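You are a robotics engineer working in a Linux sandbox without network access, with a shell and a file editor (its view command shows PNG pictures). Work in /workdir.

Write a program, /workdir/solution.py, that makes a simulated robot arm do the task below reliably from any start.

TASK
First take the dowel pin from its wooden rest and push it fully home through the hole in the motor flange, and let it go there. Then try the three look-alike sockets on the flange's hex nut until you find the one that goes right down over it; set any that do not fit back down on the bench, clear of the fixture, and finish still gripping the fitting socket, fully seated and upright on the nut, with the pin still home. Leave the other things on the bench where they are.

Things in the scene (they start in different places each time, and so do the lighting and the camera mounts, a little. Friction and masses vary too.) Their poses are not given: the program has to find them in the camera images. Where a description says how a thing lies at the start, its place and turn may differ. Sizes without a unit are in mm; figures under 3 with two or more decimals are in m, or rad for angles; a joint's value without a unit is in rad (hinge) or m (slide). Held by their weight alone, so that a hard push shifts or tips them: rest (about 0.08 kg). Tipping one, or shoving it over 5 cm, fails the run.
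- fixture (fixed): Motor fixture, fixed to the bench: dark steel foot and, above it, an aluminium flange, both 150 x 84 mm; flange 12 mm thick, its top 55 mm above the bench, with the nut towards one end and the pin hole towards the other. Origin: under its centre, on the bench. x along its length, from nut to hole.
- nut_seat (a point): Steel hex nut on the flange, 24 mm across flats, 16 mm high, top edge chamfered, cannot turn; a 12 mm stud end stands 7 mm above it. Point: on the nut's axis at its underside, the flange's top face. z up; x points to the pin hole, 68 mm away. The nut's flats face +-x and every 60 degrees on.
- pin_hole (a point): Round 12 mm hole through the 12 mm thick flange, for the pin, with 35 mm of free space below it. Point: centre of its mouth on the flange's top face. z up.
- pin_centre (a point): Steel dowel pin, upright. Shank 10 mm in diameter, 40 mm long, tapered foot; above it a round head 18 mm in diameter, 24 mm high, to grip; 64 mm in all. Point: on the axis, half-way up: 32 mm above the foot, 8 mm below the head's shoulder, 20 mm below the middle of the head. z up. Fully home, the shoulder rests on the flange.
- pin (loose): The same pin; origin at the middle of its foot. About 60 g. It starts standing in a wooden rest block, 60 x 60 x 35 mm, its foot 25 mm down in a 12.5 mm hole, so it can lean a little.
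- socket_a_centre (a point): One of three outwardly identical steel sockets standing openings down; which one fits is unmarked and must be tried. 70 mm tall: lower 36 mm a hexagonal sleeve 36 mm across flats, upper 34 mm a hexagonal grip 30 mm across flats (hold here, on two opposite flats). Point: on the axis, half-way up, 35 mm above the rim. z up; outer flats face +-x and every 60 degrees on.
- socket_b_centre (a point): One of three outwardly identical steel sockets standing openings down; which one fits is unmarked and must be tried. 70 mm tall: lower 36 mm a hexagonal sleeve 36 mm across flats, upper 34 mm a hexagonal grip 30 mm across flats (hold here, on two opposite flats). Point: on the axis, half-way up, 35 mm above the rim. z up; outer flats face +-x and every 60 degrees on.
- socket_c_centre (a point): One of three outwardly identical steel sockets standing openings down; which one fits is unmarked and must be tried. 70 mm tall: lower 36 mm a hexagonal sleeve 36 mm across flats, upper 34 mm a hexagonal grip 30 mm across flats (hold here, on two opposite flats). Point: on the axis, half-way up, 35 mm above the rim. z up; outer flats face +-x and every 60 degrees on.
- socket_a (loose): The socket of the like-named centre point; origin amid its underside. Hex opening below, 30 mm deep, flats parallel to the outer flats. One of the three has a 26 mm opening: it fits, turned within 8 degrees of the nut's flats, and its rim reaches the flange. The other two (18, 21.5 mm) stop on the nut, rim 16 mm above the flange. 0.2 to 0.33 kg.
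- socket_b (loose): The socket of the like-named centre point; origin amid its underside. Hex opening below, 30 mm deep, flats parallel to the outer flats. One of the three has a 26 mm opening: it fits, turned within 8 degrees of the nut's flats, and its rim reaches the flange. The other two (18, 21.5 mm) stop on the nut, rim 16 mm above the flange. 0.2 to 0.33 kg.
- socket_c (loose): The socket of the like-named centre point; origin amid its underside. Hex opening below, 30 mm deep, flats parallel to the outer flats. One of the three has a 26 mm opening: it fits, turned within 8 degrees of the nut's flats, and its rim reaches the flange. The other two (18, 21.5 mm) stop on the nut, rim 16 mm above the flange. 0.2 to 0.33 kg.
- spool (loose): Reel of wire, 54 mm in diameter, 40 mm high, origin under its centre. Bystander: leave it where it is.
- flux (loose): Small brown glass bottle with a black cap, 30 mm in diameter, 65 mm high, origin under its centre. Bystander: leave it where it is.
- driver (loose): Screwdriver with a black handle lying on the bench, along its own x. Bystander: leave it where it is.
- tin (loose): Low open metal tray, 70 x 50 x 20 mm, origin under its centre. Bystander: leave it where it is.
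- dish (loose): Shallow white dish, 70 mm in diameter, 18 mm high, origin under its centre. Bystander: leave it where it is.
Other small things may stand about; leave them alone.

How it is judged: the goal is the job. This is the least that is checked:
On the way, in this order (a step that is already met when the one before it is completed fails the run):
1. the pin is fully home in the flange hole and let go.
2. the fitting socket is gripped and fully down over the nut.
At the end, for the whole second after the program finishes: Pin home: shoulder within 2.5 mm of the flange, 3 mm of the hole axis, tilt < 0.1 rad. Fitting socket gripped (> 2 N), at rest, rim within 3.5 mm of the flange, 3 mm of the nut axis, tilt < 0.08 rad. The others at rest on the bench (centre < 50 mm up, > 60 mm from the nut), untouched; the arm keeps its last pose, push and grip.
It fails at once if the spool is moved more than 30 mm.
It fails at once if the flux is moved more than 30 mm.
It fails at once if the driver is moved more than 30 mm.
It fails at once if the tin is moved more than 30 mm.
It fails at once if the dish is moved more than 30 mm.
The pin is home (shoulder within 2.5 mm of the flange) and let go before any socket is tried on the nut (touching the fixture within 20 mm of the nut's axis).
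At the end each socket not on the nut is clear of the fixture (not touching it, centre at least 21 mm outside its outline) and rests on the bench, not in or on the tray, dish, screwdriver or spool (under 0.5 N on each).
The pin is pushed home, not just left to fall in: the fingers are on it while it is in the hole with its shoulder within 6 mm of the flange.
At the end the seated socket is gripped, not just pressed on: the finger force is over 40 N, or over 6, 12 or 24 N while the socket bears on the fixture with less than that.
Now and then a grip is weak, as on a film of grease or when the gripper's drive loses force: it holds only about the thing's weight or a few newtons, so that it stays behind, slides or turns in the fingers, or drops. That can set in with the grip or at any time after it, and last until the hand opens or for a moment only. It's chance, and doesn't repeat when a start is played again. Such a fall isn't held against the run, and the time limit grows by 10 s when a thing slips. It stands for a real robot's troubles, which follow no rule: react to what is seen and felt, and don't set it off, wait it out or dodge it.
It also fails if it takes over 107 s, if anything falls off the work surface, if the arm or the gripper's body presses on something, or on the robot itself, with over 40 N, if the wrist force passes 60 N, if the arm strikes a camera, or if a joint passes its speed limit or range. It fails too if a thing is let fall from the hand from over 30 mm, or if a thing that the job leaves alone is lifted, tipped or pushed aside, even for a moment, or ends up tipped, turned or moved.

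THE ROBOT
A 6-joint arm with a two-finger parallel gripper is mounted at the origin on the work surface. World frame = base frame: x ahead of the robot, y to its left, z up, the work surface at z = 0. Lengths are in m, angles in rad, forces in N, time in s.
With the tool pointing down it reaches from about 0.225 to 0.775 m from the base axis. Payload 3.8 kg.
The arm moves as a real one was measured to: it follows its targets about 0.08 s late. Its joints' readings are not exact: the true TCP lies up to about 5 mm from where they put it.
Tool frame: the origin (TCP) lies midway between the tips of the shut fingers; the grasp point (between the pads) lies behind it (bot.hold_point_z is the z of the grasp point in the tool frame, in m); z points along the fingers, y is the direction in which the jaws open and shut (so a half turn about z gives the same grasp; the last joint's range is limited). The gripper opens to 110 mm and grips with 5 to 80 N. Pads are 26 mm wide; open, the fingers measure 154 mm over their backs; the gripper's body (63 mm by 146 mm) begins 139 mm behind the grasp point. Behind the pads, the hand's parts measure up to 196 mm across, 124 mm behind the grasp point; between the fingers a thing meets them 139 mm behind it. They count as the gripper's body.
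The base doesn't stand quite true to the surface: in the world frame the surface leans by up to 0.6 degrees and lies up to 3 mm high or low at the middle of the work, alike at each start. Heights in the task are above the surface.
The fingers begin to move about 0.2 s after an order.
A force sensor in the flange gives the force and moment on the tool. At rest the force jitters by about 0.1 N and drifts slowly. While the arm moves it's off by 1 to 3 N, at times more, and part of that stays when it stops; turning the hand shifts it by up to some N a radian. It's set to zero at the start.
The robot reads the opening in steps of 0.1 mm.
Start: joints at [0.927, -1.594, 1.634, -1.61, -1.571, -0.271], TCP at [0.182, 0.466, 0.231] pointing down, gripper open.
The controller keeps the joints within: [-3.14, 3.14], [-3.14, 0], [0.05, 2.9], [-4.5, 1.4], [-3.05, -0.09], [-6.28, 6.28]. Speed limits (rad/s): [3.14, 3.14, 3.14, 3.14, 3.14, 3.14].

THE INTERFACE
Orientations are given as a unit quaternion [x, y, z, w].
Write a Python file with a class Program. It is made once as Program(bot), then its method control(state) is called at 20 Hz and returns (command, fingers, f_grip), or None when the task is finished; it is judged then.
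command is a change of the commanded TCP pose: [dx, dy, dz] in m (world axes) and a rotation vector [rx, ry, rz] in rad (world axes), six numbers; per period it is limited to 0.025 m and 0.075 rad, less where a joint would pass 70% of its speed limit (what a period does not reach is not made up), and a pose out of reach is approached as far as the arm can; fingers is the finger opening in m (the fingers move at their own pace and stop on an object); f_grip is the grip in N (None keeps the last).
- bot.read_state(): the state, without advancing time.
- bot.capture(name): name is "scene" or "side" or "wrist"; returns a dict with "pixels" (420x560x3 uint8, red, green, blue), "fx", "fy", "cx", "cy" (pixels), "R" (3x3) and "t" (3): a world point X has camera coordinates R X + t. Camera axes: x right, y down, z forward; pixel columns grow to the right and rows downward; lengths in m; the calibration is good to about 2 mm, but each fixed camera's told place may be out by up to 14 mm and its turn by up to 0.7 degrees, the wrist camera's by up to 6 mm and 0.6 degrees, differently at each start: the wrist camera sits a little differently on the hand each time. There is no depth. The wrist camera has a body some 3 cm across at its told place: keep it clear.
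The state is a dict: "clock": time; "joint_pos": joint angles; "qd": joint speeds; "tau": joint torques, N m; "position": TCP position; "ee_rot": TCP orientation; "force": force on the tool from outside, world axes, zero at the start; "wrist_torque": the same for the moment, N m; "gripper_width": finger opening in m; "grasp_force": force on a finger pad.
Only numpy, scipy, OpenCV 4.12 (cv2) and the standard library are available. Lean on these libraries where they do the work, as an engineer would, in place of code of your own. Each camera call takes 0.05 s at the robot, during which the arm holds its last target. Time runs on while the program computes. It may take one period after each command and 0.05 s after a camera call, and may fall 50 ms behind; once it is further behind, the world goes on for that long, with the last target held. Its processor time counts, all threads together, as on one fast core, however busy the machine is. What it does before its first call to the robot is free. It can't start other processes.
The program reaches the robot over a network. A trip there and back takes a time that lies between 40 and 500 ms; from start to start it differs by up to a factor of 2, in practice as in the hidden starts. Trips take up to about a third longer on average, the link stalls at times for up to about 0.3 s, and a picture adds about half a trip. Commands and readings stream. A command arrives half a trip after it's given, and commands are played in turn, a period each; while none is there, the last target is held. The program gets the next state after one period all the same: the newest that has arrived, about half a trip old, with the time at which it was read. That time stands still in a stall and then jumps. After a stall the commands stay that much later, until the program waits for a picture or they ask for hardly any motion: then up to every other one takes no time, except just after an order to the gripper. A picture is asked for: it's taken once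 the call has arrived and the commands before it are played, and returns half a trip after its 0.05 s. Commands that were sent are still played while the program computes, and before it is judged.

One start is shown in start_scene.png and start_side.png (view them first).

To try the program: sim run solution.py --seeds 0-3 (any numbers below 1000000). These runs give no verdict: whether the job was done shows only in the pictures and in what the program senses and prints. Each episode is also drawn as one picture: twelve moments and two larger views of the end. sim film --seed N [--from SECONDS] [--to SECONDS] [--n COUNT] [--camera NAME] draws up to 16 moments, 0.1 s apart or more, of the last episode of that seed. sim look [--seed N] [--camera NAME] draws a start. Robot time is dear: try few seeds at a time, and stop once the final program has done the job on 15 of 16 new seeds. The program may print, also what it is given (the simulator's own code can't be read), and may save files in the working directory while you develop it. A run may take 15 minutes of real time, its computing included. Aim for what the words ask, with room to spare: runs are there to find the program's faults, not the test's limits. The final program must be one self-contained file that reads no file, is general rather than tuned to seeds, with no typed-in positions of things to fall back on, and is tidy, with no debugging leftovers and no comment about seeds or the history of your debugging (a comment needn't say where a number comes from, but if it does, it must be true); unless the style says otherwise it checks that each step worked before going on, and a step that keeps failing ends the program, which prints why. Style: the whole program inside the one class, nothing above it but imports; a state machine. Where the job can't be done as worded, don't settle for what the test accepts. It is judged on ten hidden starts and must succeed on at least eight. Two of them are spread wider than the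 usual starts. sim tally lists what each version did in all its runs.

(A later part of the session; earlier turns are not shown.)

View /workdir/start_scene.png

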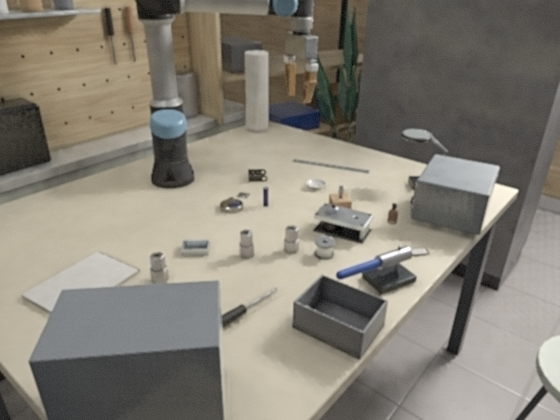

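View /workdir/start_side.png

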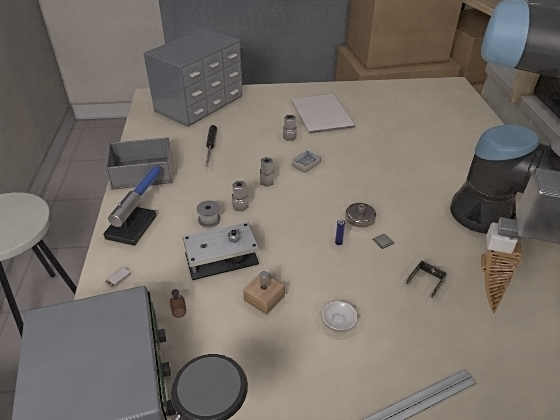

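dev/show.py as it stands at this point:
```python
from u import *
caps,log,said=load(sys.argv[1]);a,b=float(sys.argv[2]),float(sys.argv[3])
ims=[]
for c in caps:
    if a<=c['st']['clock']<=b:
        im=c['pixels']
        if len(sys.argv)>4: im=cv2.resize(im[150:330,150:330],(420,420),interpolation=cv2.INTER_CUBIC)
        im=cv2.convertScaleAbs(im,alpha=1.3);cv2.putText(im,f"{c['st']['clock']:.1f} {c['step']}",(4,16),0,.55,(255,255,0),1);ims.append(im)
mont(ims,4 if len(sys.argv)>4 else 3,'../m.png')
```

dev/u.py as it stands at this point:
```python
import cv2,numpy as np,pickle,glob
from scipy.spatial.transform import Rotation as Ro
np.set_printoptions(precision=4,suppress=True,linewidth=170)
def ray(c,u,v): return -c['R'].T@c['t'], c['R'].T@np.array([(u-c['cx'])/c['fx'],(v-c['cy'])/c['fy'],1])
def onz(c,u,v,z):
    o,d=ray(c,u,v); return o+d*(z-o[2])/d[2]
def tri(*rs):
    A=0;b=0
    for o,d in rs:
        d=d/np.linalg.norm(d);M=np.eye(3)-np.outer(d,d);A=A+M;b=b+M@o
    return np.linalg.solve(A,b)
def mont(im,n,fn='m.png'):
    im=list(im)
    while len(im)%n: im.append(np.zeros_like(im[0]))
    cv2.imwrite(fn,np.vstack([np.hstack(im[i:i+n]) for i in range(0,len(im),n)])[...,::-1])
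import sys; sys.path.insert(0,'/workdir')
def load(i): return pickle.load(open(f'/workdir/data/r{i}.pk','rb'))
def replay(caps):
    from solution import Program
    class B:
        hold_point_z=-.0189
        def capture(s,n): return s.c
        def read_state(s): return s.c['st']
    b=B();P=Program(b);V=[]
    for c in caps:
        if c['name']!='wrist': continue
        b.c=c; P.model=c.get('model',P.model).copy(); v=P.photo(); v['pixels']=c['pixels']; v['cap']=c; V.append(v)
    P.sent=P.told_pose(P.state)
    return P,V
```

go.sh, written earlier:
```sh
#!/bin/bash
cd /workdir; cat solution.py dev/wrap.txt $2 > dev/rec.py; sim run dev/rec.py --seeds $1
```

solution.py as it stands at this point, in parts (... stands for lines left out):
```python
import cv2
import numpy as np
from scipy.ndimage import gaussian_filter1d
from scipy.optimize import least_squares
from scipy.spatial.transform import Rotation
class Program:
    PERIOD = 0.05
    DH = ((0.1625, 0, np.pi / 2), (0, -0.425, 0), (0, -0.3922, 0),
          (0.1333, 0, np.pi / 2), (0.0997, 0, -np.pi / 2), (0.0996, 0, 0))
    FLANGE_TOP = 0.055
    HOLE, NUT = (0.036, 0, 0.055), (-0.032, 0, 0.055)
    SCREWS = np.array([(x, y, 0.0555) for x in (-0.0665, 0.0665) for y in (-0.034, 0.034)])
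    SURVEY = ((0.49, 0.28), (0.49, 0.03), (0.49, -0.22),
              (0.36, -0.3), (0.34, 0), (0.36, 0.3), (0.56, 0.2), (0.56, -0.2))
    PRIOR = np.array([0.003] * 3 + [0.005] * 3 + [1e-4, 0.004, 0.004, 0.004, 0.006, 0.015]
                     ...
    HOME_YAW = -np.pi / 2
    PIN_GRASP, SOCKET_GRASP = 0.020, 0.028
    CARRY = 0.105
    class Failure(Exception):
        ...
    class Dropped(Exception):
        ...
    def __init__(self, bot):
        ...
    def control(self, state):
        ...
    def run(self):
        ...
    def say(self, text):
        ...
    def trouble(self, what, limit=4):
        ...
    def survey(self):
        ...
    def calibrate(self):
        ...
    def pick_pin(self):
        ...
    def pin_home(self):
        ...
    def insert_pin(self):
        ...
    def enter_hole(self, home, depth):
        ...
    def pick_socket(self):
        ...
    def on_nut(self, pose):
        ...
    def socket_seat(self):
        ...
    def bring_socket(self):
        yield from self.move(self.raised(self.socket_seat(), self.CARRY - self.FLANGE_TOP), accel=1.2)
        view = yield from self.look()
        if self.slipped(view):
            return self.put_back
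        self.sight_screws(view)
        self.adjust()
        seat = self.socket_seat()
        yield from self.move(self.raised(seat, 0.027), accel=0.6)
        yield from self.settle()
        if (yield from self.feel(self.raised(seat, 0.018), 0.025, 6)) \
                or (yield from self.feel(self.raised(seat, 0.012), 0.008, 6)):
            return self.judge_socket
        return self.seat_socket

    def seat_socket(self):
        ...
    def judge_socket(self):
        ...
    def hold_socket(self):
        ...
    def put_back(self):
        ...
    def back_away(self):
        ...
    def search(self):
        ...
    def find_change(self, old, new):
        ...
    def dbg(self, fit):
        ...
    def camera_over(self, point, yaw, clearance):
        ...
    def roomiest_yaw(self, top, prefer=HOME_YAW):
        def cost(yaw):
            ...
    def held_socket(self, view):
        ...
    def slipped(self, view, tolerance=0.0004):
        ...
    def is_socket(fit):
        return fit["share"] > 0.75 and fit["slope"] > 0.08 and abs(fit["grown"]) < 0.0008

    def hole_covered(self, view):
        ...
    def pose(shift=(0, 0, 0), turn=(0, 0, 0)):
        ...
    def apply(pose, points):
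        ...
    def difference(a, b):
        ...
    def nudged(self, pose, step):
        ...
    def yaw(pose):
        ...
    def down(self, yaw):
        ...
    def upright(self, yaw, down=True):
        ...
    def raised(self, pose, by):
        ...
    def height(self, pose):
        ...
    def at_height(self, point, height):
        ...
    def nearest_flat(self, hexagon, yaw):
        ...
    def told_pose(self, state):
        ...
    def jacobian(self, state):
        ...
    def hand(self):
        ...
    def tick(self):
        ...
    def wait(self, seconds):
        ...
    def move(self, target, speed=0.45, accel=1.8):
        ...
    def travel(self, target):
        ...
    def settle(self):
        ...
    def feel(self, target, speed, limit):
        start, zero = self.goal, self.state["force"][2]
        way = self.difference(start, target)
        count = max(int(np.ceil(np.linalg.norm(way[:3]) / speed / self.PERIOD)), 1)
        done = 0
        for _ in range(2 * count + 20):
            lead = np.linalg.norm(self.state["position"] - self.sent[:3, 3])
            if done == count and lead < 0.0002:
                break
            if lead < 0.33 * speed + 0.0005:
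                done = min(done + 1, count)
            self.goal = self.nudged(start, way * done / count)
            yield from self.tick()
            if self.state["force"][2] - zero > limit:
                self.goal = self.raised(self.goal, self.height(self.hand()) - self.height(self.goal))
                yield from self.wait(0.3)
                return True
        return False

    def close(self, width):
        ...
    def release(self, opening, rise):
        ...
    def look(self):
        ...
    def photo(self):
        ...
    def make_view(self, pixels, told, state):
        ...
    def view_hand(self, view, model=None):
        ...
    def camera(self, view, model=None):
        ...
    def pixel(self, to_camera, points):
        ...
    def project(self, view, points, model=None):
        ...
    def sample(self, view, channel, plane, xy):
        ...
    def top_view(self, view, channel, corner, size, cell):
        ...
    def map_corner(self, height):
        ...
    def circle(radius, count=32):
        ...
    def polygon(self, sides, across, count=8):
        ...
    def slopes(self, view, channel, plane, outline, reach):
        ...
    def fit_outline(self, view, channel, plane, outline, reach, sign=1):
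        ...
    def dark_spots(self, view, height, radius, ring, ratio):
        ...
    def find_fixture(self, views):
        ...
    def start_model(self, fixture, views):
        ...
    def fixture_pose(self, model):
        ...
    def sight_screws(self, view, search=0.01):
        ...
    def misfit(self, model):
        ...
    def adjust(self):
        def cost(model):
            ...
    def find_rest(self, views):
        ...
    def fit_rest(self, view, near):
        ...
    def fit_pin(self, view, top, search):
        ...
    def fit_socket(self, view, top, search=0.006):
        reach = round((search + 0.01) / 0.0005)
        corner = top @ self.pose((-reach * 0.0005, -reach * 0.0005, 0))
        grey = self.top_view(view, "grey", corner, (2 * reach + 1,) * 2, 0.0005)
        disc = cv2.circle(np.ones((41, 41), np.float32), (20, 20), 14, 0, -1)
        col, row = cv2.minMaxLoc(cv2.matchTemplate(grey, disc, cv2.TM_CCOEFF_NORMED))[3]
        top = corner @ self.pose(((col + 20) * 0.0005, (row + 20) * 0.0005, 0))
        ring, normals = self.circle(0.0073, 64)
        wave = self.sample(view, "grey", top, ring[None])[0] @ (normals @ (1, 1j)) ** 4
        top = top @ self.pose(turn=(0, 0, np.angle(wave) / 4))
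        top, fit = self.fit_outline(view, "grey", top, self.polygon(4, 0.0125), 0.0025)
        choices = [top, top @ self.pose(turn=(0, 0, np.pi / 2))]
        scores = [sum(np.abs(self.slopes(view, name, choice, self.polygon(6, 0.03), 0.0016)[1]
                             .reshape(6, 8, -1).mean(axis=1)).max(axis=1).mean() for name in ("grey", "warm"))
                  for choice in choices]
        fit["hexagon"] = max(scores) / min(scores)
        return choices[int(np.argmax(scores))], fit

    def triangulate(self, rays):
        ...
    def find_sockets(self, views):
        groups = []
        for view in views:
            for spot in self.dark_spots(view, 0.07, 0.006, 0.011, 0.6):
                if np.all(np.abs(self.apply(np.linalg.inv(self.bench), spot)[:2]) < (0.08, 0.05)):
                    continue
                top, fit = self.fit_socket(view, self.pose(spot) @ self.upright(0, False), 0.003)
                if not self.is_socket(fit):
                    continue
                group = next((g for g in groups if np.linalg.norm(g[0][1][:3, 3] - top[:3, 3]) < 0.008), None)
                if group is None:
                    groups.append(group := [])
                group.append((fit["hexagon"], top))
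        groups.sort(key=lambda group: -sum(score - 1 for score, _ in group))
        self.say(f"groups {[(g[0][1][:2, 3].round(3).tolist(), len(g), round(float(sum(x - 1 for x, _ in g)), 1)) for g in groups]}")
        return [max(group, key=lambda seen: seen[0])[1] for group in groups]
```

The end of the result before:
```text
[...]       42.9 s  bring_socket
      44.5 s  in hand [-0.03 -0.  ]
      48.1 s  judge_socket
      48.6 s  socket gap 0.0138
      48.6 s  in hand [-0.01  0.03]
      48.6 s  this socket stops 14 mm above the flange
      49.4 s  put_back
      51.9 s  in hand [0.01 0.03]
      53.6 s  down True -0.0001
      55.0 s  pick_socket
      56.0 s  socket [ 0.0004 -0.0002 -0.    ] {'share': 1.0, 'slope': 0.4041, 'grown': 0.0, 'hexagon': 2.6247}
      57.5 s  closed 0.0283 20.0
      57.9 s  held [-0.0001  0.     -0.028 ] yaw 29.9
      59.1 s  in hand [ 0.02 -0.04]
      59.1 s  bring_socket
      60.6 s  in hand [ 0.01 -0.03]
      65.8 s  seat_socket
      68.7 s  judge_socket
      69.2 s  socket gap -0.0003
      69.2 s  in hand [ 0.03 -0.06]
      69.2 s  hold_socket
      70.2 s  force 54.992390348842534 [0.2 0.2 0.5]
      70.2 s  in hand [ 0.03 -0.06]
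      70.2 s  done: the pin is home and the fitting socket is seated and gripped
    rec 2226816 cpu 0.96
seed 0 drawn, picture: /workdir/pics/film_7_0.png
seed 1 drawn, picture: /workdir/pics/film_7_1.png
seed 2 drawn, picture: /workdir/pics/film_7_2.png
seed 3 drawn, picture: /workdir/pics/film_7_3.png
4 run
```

```bash
cd /workdir; sed -i 's/s._id=int(_tm.time()\*10)%10\*\*7/s._id=int.from_bytes(__import__("os").urandom(3),"big")/' dev/wrap.txt; sim film --seed 2 --from 12.5 --to 24 --n 16 --camera wrist; dev/go.sh 1 | tail -4
```

```text
picture: /workdir/pics/part_0_2.png
      12.9 s  giving up: could not find the fixture, the pin's rest and three sockets
    rec 11349446 cpu 1.2
seed 1 drawn, picture: /workdir/pics/film_8_1.png
1 run
```

```bash
cd /workdir/dev; python3 show.py 11349446 0 20
```

View /workdir/m.png

View /workdir/pics/part_0_2.png

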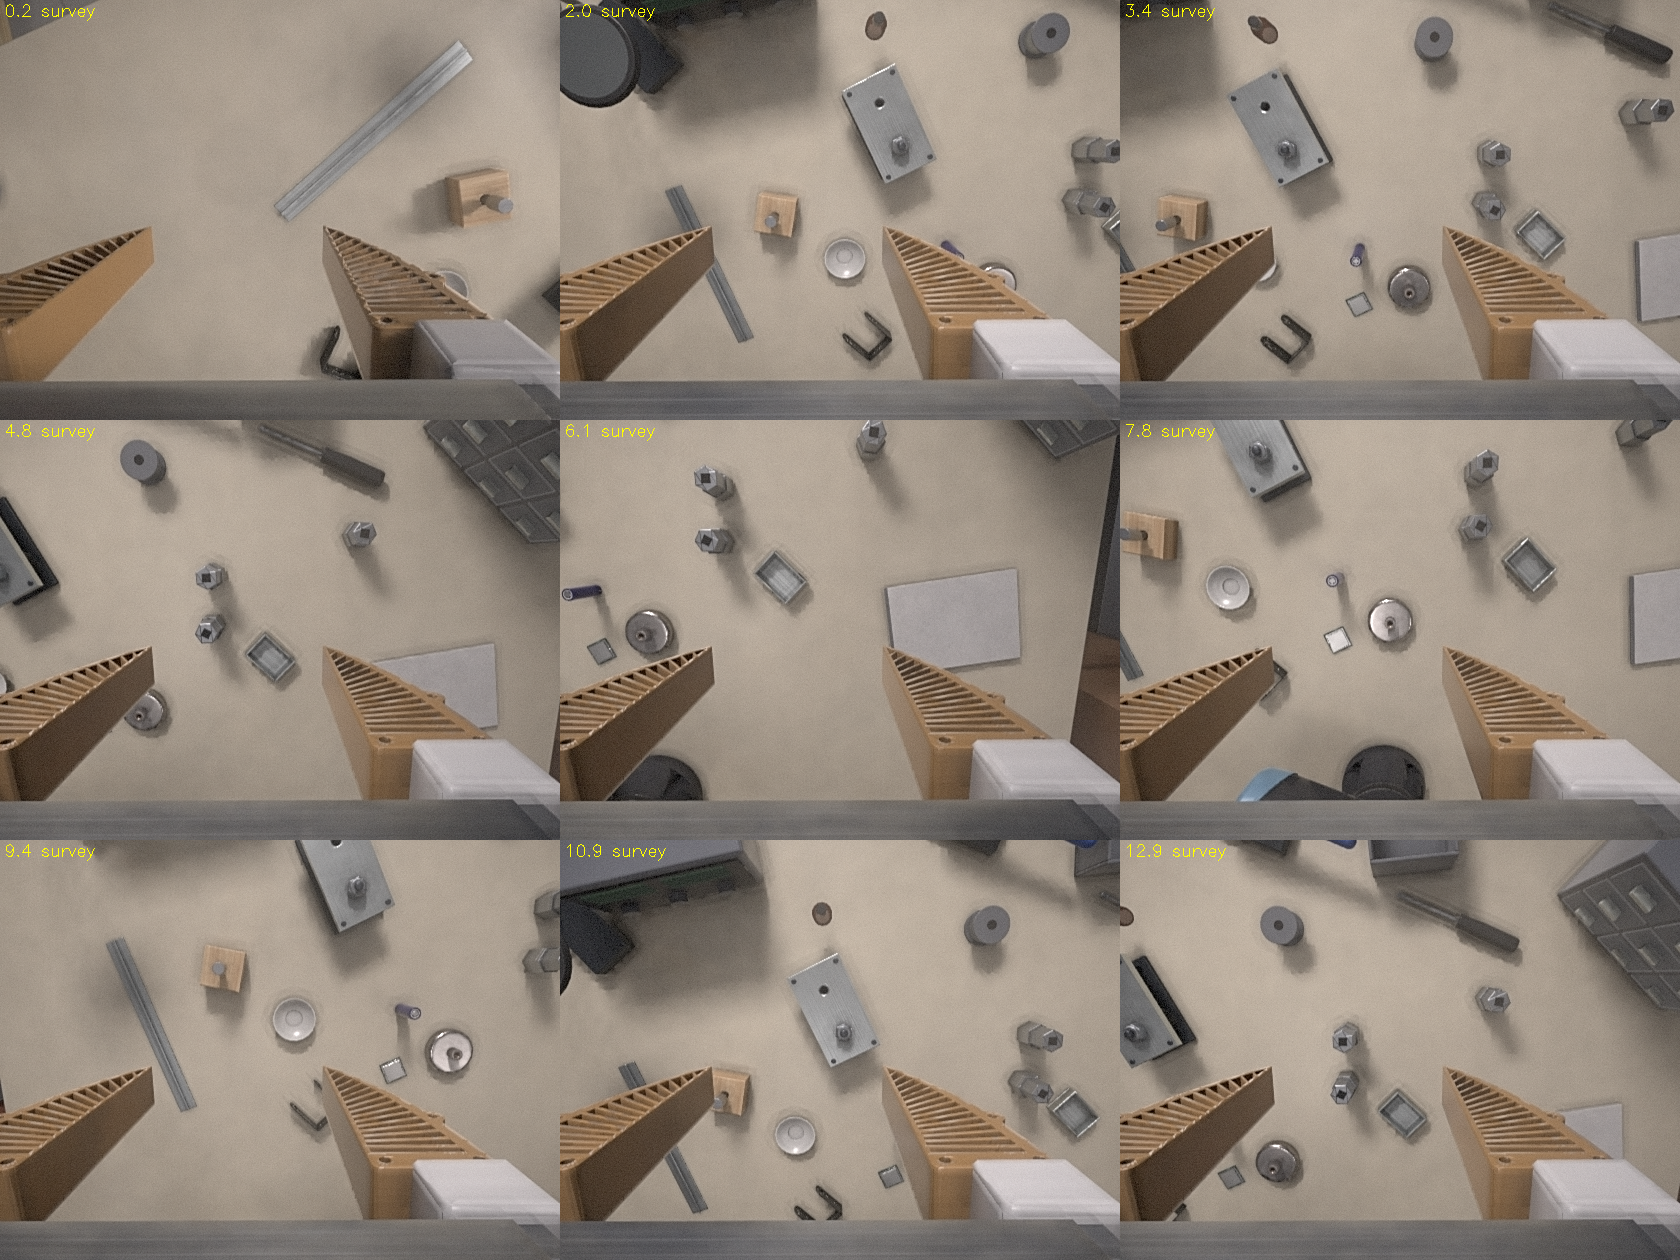

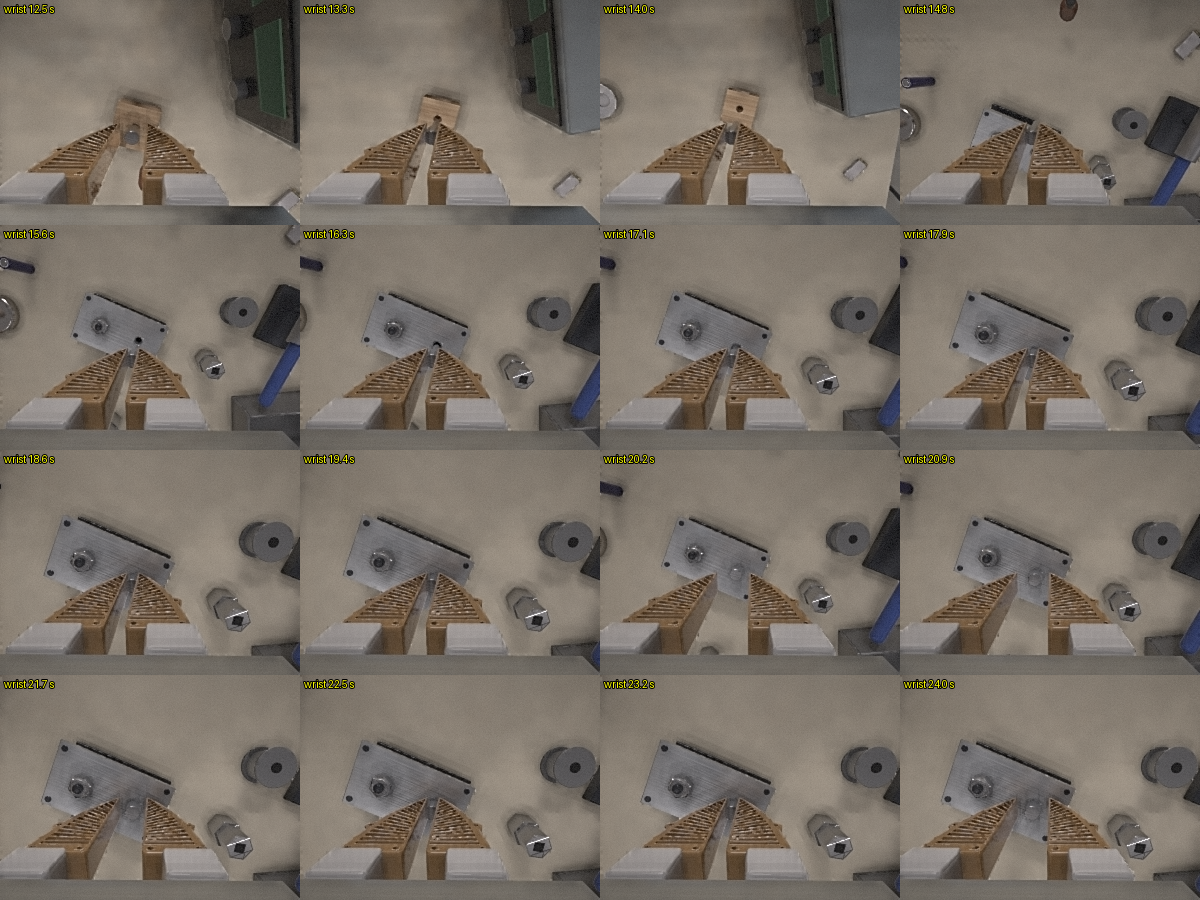

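```bash
cd /workdir/dev; cat > t3.py <<'E'
from u import *
caps,log,said=load(sys.argv[1])
P,V=replay(caps); V=V[1:9]
P.model[:]=0
P.start_model(P.find_fixture(V[:3]),V[:3])
out=[]
for i,v in enumerate(V):
    for spot in P.dark_spots(v,.07,.006,.011,.9):
        if np.all(np.abs(P.apply(np.linalg.inv(P.bench), spot)[:2]) < (0.08, 0.05)): continue
        T,q=P.fit_socket(v,P.pose(spot)@P.upright(0,False),.003)
        if q['share']<.6: continue
        a,b=P.sample(v,'grey',T,np.array([P.circle(r)[0] for r in(.003,.011)]))
        print(i,T[:2,3],round(np.degrees(P.yaw(T))%60),P.dbg(q),round(a.mean(),2),round(b.min(),2),round(np.median(b),2))
        im=P.top_view(v,'pixels',T@P.pose((-.028,-.028,0)),(140,140),.0004);out.append(cv2.convertScaleAbs(im,alpha=1.4))
mont(out,10,'../m.png')
E
python3 t3.py 11349446
```

View /workdir/m.png

```text
0 [ 0.4462 -0.1382] 2 {'share': 0.9375, 'slope': 0.1475, 'grown': -0.0, 'hexagon': 2.0082} 0.37 0.47 0.65
0 [ 0.6892 -0.035 ] 40 {'share': 0.7812, 'slope': 0.1288, 'grown': -0.0002, 'hexagon': 1.127} 0.38 0.63 0.67
1 [ 0.586  -0.3714] 54 {'share': 0.9062, 'slope': 0.107, 'grown': -0.0, 'hexagon': 1.8273} 0.36 0.44 0.57
1 [ 0.5288 -0.1436] 31 {'share': 1.0, 'slope': 0.155, 'grown': 0.0, 'hexagon': 2.2491} 0.43 0.59 0.74
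1 [ 0.4466 -0.1383] 1 {'share': 0.9375, 'slope': 0.1669, 'grown': -0.0001, 'hexagon': 2.0301} 0.38 0.56 0.76
1 [ 0.6892 -0.0487] 53 {'share': 0.6562, 'slope': 0.1544, 'grown': -0.0003, 'hexagon': 1.0196} 0.44 0.66 0.72
2 [ 0.5863 -0.3715] 52 {'share': 0.9688, 'slope': 0.1694, 'grown': 0.0001, 'hexagon': 2.1865} 0.42 0.61 0.72
2 [ 0.4124 -0.2067] 16 {'share': 0.9062, 'slope': 0.1078, 'grown': -0.0001, 'hexagon': 1.1965} 0.5 0.47 0.71
2 [ 0.529  -0.1437] 31 {'share': 0.9688, 'slope': 0.2419, 'grown': -0.0001, 'hexagon': 1.8819} 0.38 0.7 0.88
2 [ 0.4467 -0.1385] 1 {'share': 1.0, 'slope': 0.2582, 'grown': -0.0001, 'hexagon': 1.9574} 0.29 0.63 0.9
2 [ 0.6891 -0.0628] 26 {'share': 0.625, 'slope': 0.1767, 'grown': -0.0001, 'hexagon': 1.2615} 0.4 0.7 0.74
3 [ 0.5855 -0.3718] 53 {'share': 0.875, 'slope': 0.207, 'grown': 0.0, 'hexagon': 2.03} 0.43 0.68 0.8
3 [ 0.5285 -0.1441] 30 {'share': 0.9688, 'slope': 0.287, 'grown': -0.0001, 'hexagon': 1.8076} 0.39 0.64 0.9
3 [ 0.4463 -0.1388] 2 {'share': 0.9688, 'slope': 0.2362, 'grown': -0.0002, 'hexagon': 1.7005} 0.35 0.68 0.84
3 [ 0.3108 -0.0255] 36 {'share': 0.625, 'slope': 0.053, 'grown': 0.0003, 'hexagon': 1.2676} 0.52 0.53 0.63
4 [ 0.5283 -0.1437] 32 {'share': 0.875, 'slope': 0.1705, 'grown': 0.0, 'hexagon': 1.7211} 0.44 0.66 0.78
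4 [ 0.4462 -0.1384] 1 {'share': 1.0, 'slope': 0.1577, 'grown': -0.0, 'hexagon': 1.9888} 0.41 0.58 0.71
6 [ 0.5286 -0.1433] 30 {'share': 0.8438, 'slope': 0.1321, 'grown': -0.0001, 'hexagon': 1.7624} 0.42 0.57 0.7
6 [ 0.4462 -0.1383] 2 {'share': 0.9375, 'slope': 0.1579, 'grown': -0.0002, 'hexagon': 2.0605} 0.37 0.58 0.75
7 [ 0.5864 -0.3717] 53 {'share': 0.8125, 'slope': 0.1529, 'grown': 0.0001, 'hexagon': 1.7892} 0.44 0.61 0.75
7 [ 0.529  -0.1435] 29 {'share': 1.0, 'slope': 0.2372, 'grown': -0.0001, 'hexagon': 2.0395} 0.33 0.72 0.89
7 [ 0.4465 -0.1383] 4 {'share': 0.875, 'slope': 0.2492, 'grown': -0.0002, 'hexagon': 2.0002} 0.28 0.57 0.84
7 [ 0.6931 -0.0614] 47 {'share': 0.625, 'slope': 0.1713, 'grown': -0.0003, 'hexagon': 1.4386} 0.41 0.71 0.74
```

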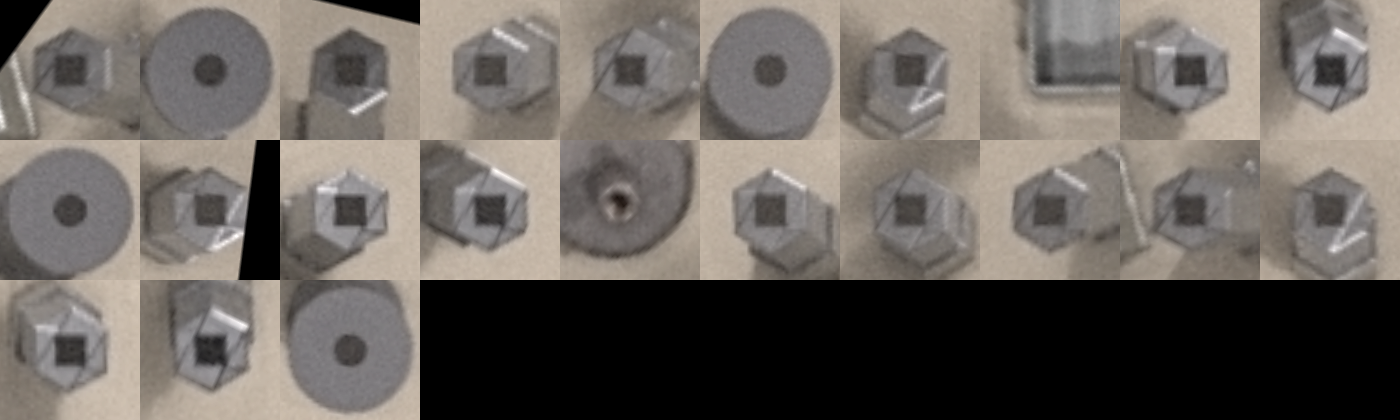

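```bash
cd /workdir; python3 - <<'E'
s=open('solution.py').read()
s=s.replace("self.dark_spots(view, 0.07, 0.006, 0.011, 0.6)","self.dark_spots(view, 0.07, 0.006, 0.011, 0.92)")
s=s.replace("""        fit["hexagon"] = max(scores) / min(scores)
""","""        fit["hexagon"] = max(scores) / min(scores)
        fit["rim"] = max(scores) - min(scores)
""")
s=s.replace("""fit["share"] > 0.75 and fit["slope"] > 0.08 and abs(fit["grown"]) < 0.0008""","""fit["share"] > 0.75 and fit["slope"] > 0.05 and abs(fit["grown"]) < 0.0008 and fit["rim"] > 0.03""")
s=s.replace("lead < 0.33 * speed + 0.0005","lead < 0.42 * speed + 0.0003")
s=s.replace("self.raised(seat, 0.012), 0.008","self.raised(seat, 0.011), 0.008")
open('solution.py','w').write(s)
E
cat > dev/drop.txt <<'E'

_Rec = Program
class Program(_Rec):
    def control(s, st):
        out=super().control(st)
        if out is None: return out
        if not hasattr(s,'_n'):
            import random
            s._n=0; s._k=0; s._when=random.SystemRandom().randint(*WHEN)
        if s._last==STEP and s._k==0 and (ONLY is None or ONLY(s)):
            s._n+=1
            if s._n>=s._when: s._k=1; print('INJECT',st['clock'],s._when)
        if 1<=s._k<=4:
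            s._k+=1; return out[0],(0.023 if 'pin' in STEP else 0.035),out[2]
        return out
ONLY=None
E
(cat dev/drop.txt; echo "STEP='bring_socket'; WHEN=(2,12)") > dev/drop_s.txt
(cat dev/drop.txt; echo "STEP='insert_pin'; WHEN=(2,16)") > dev/drop_p.txt
cat > dev/f.sh <<'E'
grep -vE "screws|model|rest \{|groups|in hand \[|closed|held|s  [a-z_]+$|drawn|printed"
E
dev/go.sh 1,4,5 dev/drop_s.txt | bash dev/f.sh; dev/go.sh 6-7 dev/drop_p.txt | bash dev/f.sh
```

```text
seed 1: ran (21.05 s, 0.28 s of it while the program computed)
  peaks (forces smoothed over 0.04 s; joint_speed as a share of its limit): {'wrist_N': 3.07, 'joint_speed': 0.6}
      12.1 s  pin lean [0.0042 0.0086 0.    ] {'share': 0.3333, 'slope': 0.0149, 'grown': 0.0001}
      12.1 s  the pin is not in its rest
      15.3 s  change 3.3353677281411365e-05 [ 0.43694511 -0.20150322  0.01834896]
      16.8 s  change 0.00011596584226936102 [0.42944501 0.31749677 0.01841909]
      19.7 s  giving up: lost
    rec 11247011 cpu 0.57
seed 4: ran (36.25 s, 0.29 s of it while the program computed)
  peaks (forces smoothed over 0.04 s; joint_speed as a share of its limit): {'wrist_N': 12.33, 'joint_speed': 0.63}
      11.6 s  pin lean [-0.0001 -0.0003 -0.    ] {'share': 0.9583, 'slope': 0.1446, 'grown': -0.0001}
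      20.2 s  pin touched True gap -0.0004
      21.5 s  hole 0.81
      22.8 s  socket [0.0001 0.0002 0.    ] {'share': 1.0, 'slope': 0.3569, 'grown': 0.0, 'hexagon': 2.7805, 'rim': 0.179}
    INJECT 26.25 11
      26.9 s  the grip gave way
      30.9 s  change 0.015881838276982307 [ 0.48196102 -0.00204246  0.01787796]
      32.2 s  change 0.01926231198012829 [0.4849609  0.03695741 0.01798317]
      34.9 s  giving up: lost
    rec 12295636 cpu 0.71
seed 5: ran (37.29 s, 0.35 s of it while the program computed)
  peaks (forces smoothed over 0.04 s; joint_speed as a share of its limit): {'wrist_N': 14.61, 'joint_speed': 0.59}
      12.0 s  pin lean [0.0009 0.0009 0.    ] {'share': 0.7917, 'slope': 0.1182, 'grown': -0.0008}
      20.8 s  pin touched True gap 0.0000
      22.2 s  hole 0.81
      23.6 s  socket [0.     0.0001 0.    ] {'share': 0.9688, 'slope': 0.2837, 'grown': -0.0, 'hexagon': 3.4254, 'rim': 0.2986}
    INJECT 27.1917 10
      27.9 s  the grip gave way
      31.8 s  change 0.00824731308966875 [0.54947211 0.07892946 0.01833344]
      33.2 s  change 0.016017591580748558 [0.5479723  0.02492995 0.01810271]
      35.9 s  giving up: lost
    rec 3048561 cpu 0.71
3 run
seed 6: ran (26.52 s, 0.25 s of it while the program computed)
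  peaks (forces smoothed over 0.04 s; joint_speed as a share of its limit): {'wrist_N': 10.24, 'joint_speed': 0.58}
      12.0 s  pin lean [-0.0011  0.0018  0.    ] {'share': 0.8958, 'slope': 0.1029, 'grown': -0.0006}
    INJECT 15.85 5
      16.5 s  the grip gave way
      21.1 s  change 0.022936958819627762 [0.68598638 0.24096405 0.01885227]
      22.5 s  change 0.024021605029702187 [0.68448638 0.23796405 0.01884509]
      25.1 s  giving up: lost
    rec 10210824 cpu 0.56
seed 7: ran (24.5 s, 0.28 s of it while the program computed)
  peaks (forces smoothed over 0.04 s; joint_speed as a share of its limit): {'wrist_N': 11.7, 'joint_speed': 0.6}
      11.7 s  pin lean [0.0002 0.0007 0.    ] {'share': 0.8542, 'slope': 0.1113, 'grown': -0.0005}
    INJECT 14.6917 3
      15.4 s  the grip gave way
      19.4 s  change 0.02308904379606247 [0.53598646 0.17043878 0.01866407]
      20.7 s  change 0.02633434534072876 [0.53748647 0.16293882 0.0186386 ]
      23.1 s  giving up: lost
    rec 9782205 cpu 0.6
2 run
```

```bash
cd /workdir/dev; python3 - <<'E'
from u import *
ims=[]
for r in (12295636,3048561,10210824,9782205):
    caps,log,said=load(r)
    ims+=[cv2.convertScaleAbs(caps[i]['pixels'],alpha=1.3) for i in (-3,-2,-1)]
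mont(ims,3,'../m.png')
ims=[]
for r in (11247011,3048561,10210824,9782205,12295636):
    caps,log,said=load(r)
    c=[c for c in caps if c['step']=='pick_pin'][0]
    im=c['pixels'][70:210,210:350]
    w=np.log((im[...,0]+8.)/(im[...,2]+8.))
    ims+=[cv2.resize(im,None,fx=3,fy=3,interpolation=cv2.INTER_CUBIC),cv2.resize(np.dstack([np.clip(60+w*250,0,255).astype('u1')]*3),None,fx=3,fy=3,interpolation=cv2.INTER_CUBIC)]
mont(ims,4,'../m2.png')
E
```

View /workdir/m.png

View /workdir/m2.png

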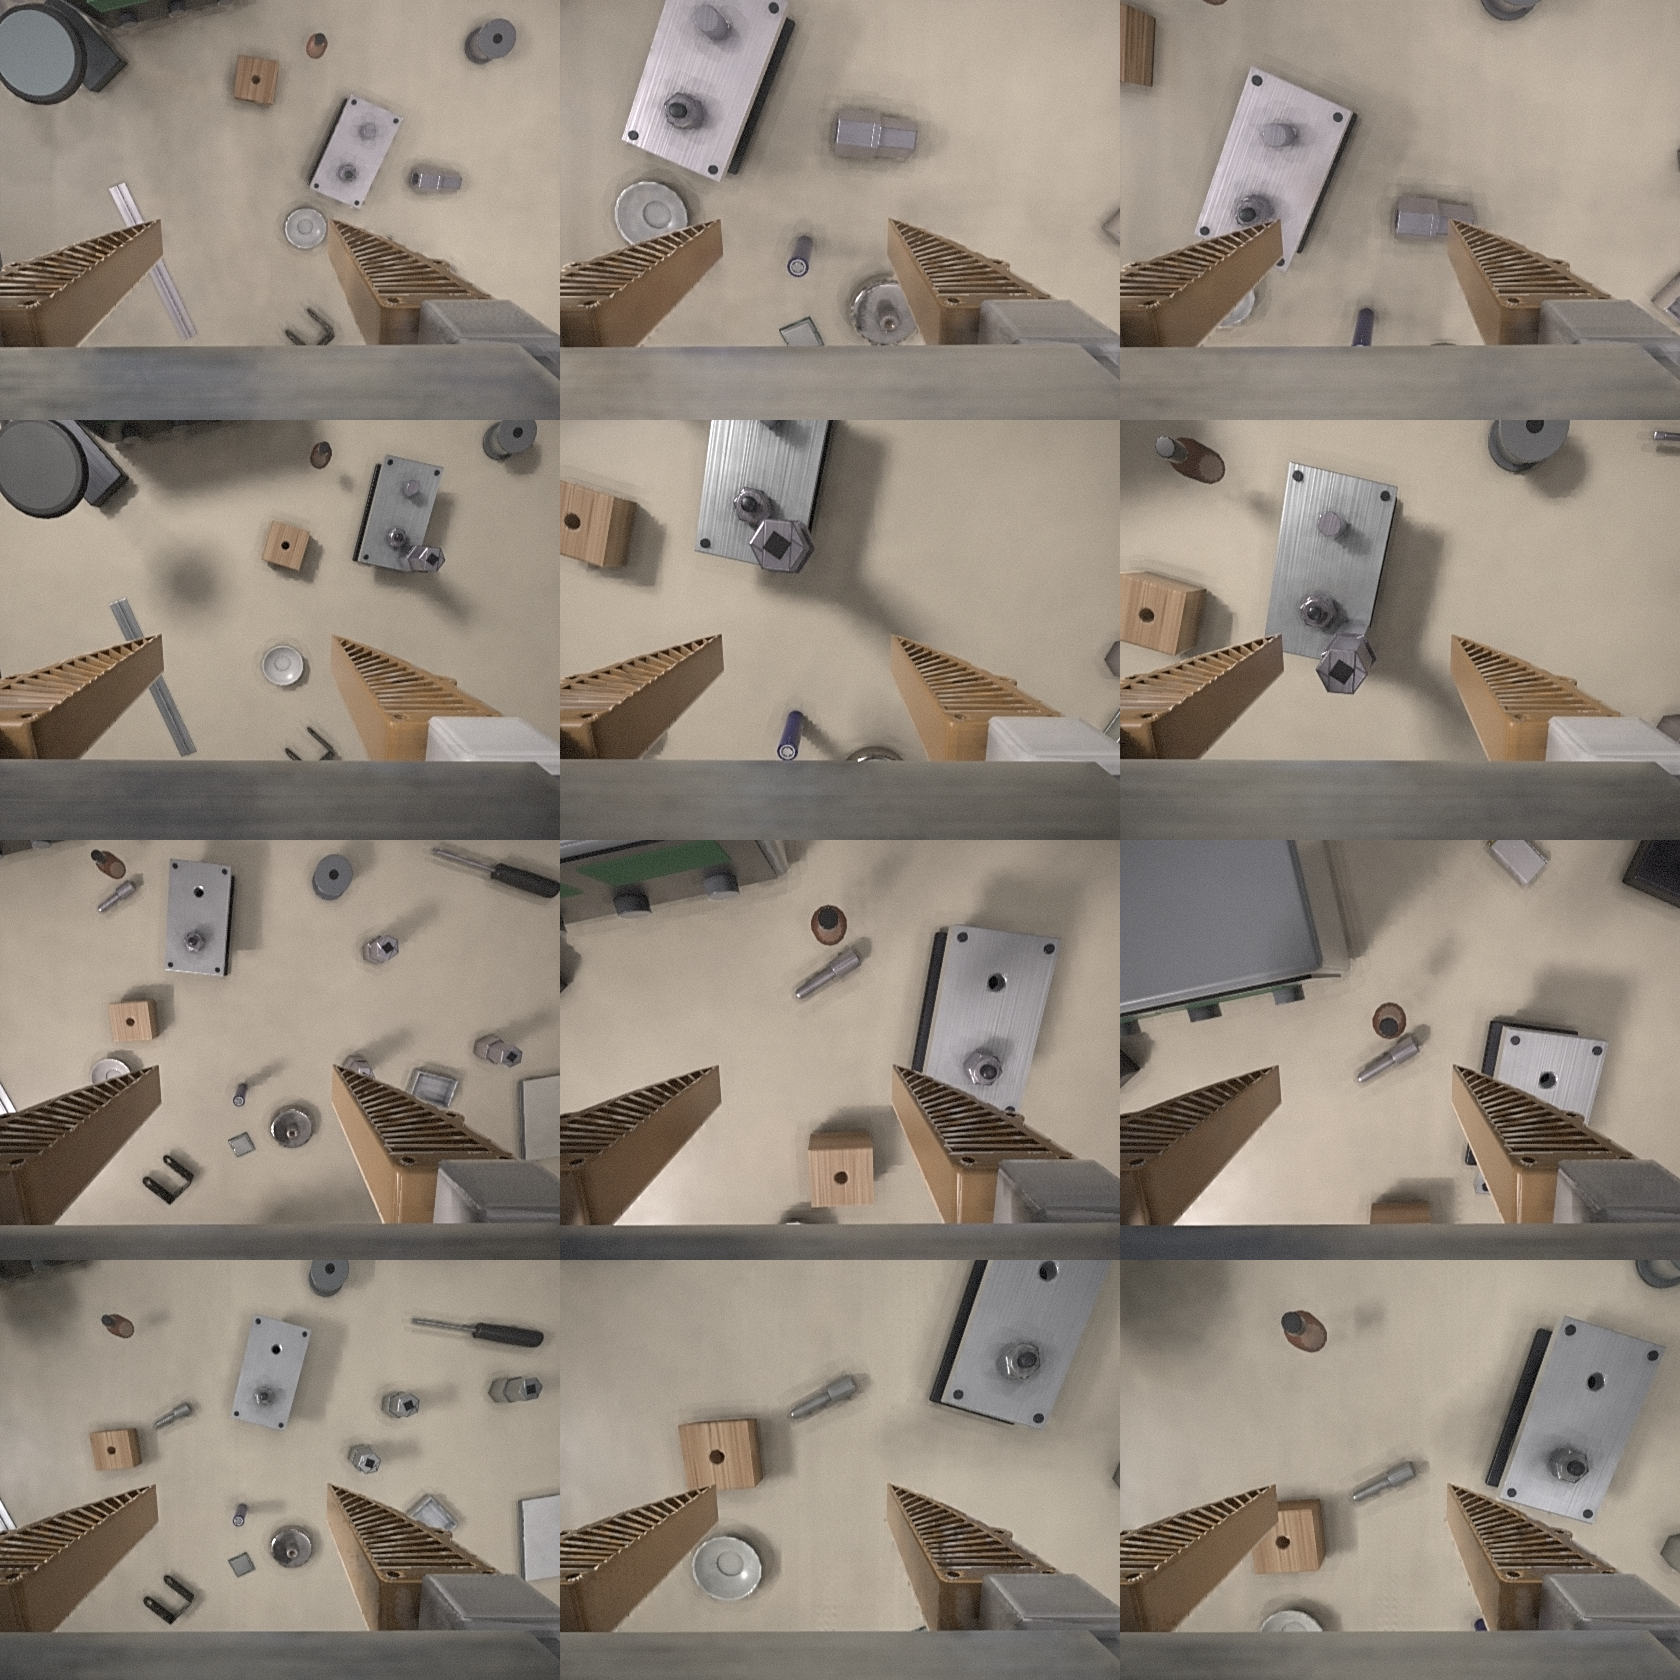

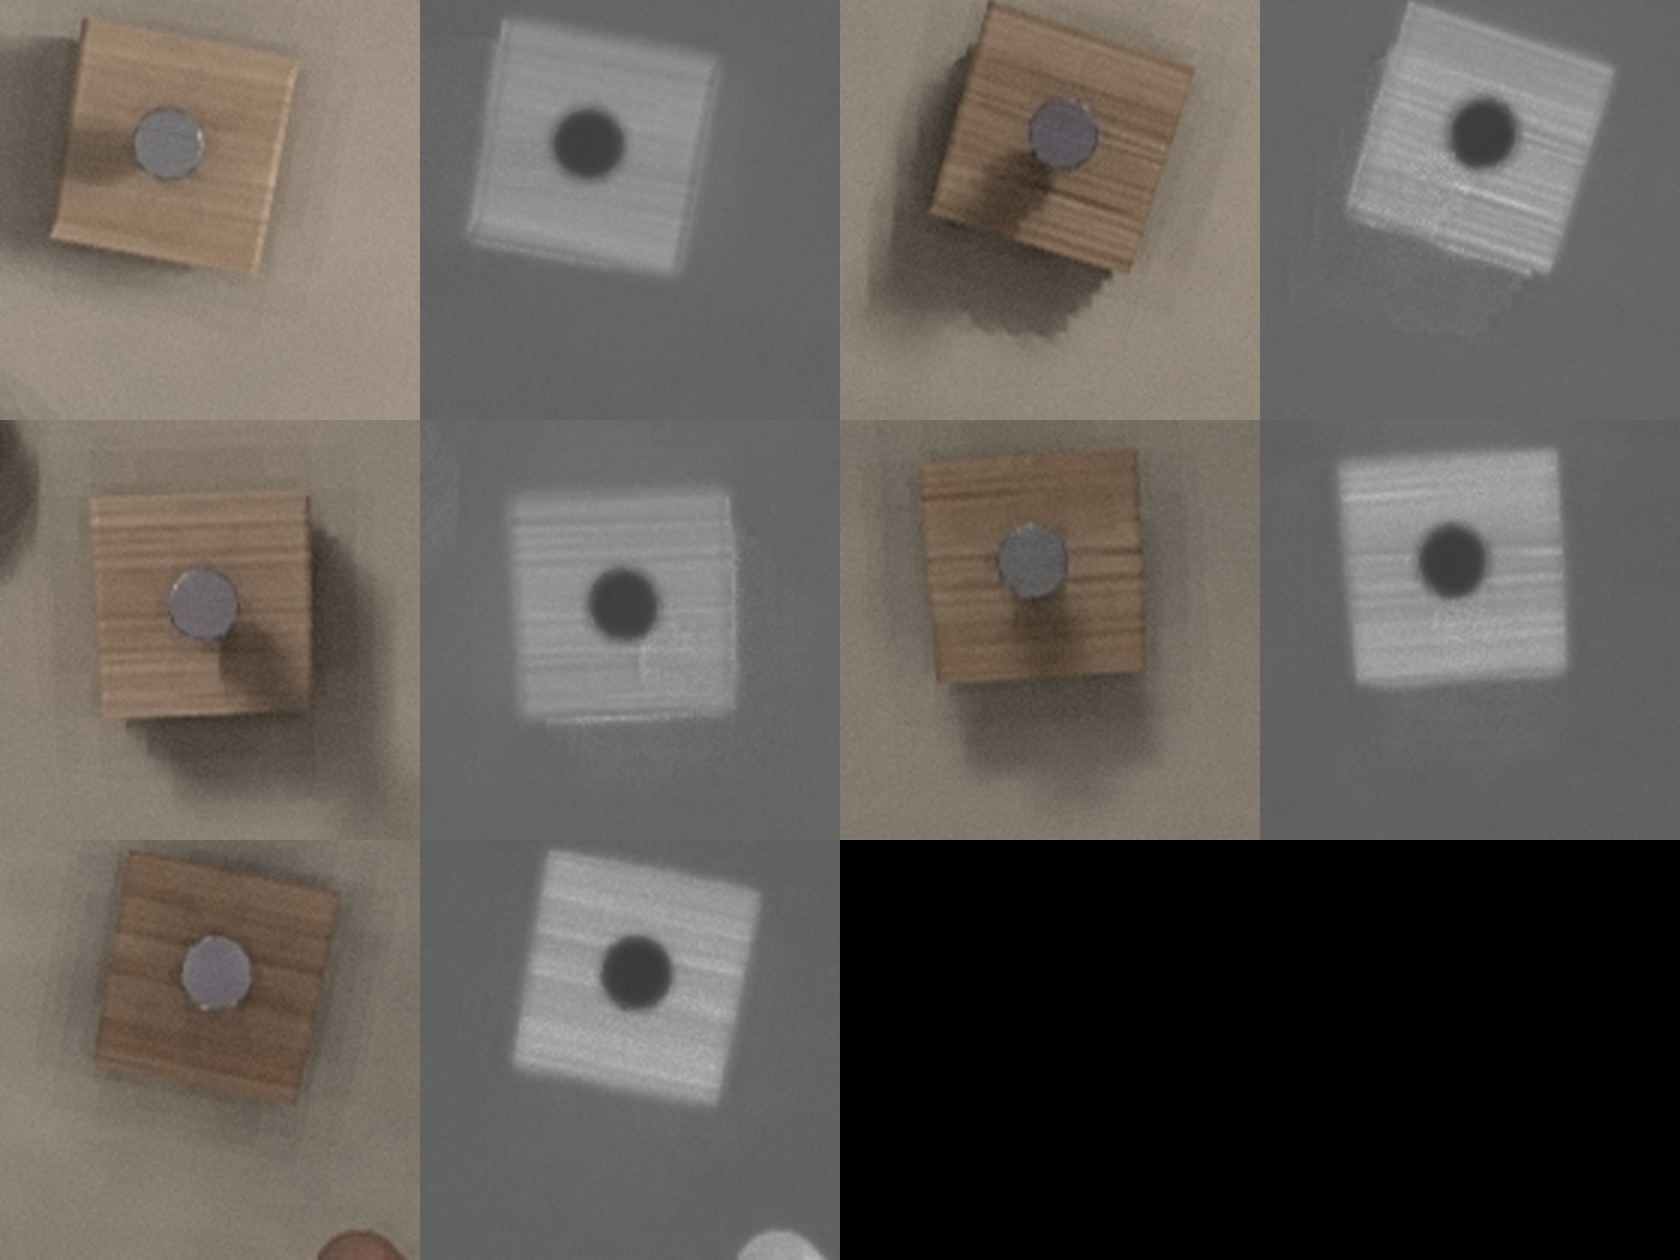

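```bash
cd /workdir/dev; cat > t4.py <<'E'
from u import *
for r in (11247011,3048561,10210824,9782205,12295636,2223021):
    caps,log,said=load(r)
    P,V=replay(caps); i=[i for i,v in enumerate(V) if v['cap']['step']=='pick_pin'][0]; v=V[i]
    P.model=v['cap']['model'];P.bench=P.fixture_pose(P.model)
    near=P.find_rest(V[1:4]);b=P.fit_rest(v,near);T,q=P.fit_pin(v,P.pose(P.at_height(near,.074)),.015)
    print(r,near,b,(T[:3,3]-P.at_height(b,.074))*1e3,P.dbg(q), np.percentile(v['warm'][110:170,250:300],[30,50,90]))
    c=v['pixels'].astype('f4');v['tint']=(c[...,0]-c[...,2])/np.median(c[:220])
    T2,q=P.fit_outline(v,'tint',T,P.circle(.009,48),.002)
    best=max((P.fit_outline(v,'tint',P.pose(P.at_height(T2[:3,3],.035),(0,0,a)),P.polygon(4,.06,12),.004,-1) for a in np.arange(0,1.57,.1)),key=lambda f:f[1]['slope']*f[1]['share'])
    print('   tint',(T2-T)[:2,3]*1e3,P.dbg(q),(T2[:3,3]-P.at_height(best[0][:3,3],.074))*1e3,P.dbg(best[1]))
E
python3 t4.py
```

```text
  19.7 s  rest {'share': 0.5625, 'slope': 0.0127, 'grown': -0.0005}
11247011 [0.4429 0.343  0.0285] [0.4341 0.3405 0.0334] [ 4.5222 15.8087  0.0274] {'share': 1.0, 'slope': 0.1029, 'grown': -0.0007} [0.0318 0.143  0.1825]
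   tint [-0.1845 -0.0432] {'share': 1.0, 'slope': 0.0834, 'grown': -0.0003} [-0.0797 -0.1011  0.011 ] {'share': 0.9792, 'slope': 0.0455, 'grown': -0.0}
  35.9 s  rest {'share': 0.9583, 'slope': 0.0714, 'grown': 0.0007}
3048561 [0.566  0.2409 0.0291] [0.5682 0.2485 0.0341] [ 0.9279  0.9622 -0.0358] {'share': 0.8125, 'slope': 0.1163, 'grown': -0.0008} [0.03   0.1739 0.2326]
   tint [-0.0775 -0.2424] {'share': 1.0, 'slope': 0.0892, 'grown': -0.0004} [-0.1664  0.0315 -0.0404] {'share': 1.0, 'slope': 0.0446, 'grown': 0.0}
  25.1 s  rest {'share': 0.6667, 'slope': 0.0495, 'grown': 0.0004}
10210824 [0.497  0.2349 0.0287] [0.4965 0.2347 0.0337] [-1.0762  1.8239  0.0009] {'share': 0.875, 'slope': 0.1023, 'grown': -0.0006} [0.1441 0.1645 0.1925]
   tint [ 0.2111 -0.0727] {'share': 1.0, 'slope': 0.081, 'grown': -0.0004} [ 0.0644 -0.0291 -0.002 ] {'share': 1.0, 'slope': 0.0397, 'grown': 0.0}
  23.1 s  rest {'share': 0.8125, 'slope': 0.0566, 'grown': 0.0006}
9782205 [0.485  0.2559 0.0289] [0.4834 0.2674 0.034 ] [ 0.1638  0.7252 -0.0399] {'share': 0.8542, 'slope': 0.1116, 'grown': -0.0005} [0.0448 0.1899 0.2549]
   tint [-0.0467 -0.0665] {'share': 1.0, 'slope': 0.0839, 'grown': -0.0004} [-0.0626  0.0499 -0.0422] {'share': 0.9792, 'slope': 0.05, 'grown': -0.0}
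  34.9 s  rest {'share': 0.8333, 'slope': 0.0649, 'grown': 0.0003}
12295636 [0.6379 0.2769 0.0289] [0.6412 0.2894 0.0339] [-0.0716 -0.3128 -0.0367] {'share': 0.9792, 'slope': 0.1439, 'grown': -0.0001} [0.0348 0.2086 0.2756]
   tint [-0.0506  0.0524] {'share': 1.0, 'slope': 0.0754, 'grown': -0.0003} [ 0.0224  0.0732 -0.0356] {'share': 1.0, 'slope': 0.0441, 'grown': 0.0}
  33.0 s  rest {'share': 0.6875, 'slope': 0.0611, 'grown': 0.0006}
2223021 [0.65   0.1989 0.029 ] [0.6525 0.2065 0.034 ] [-0.2043 -0.0561 -0.0372] {'share': 0.9167, 'slope': 0.1308, 'grown': -0.0003} [0.1472 0.208  0.254 ]
   tint [ 0.0525 -0.1535] {'share': 1.0, 'slope': 0.086, 'grown': -0.0003} [ 0.1244 -0.0682 -0.0362] {'share': 0.9792, 'slope': 0.0465, 'grown': -0.0001}
```

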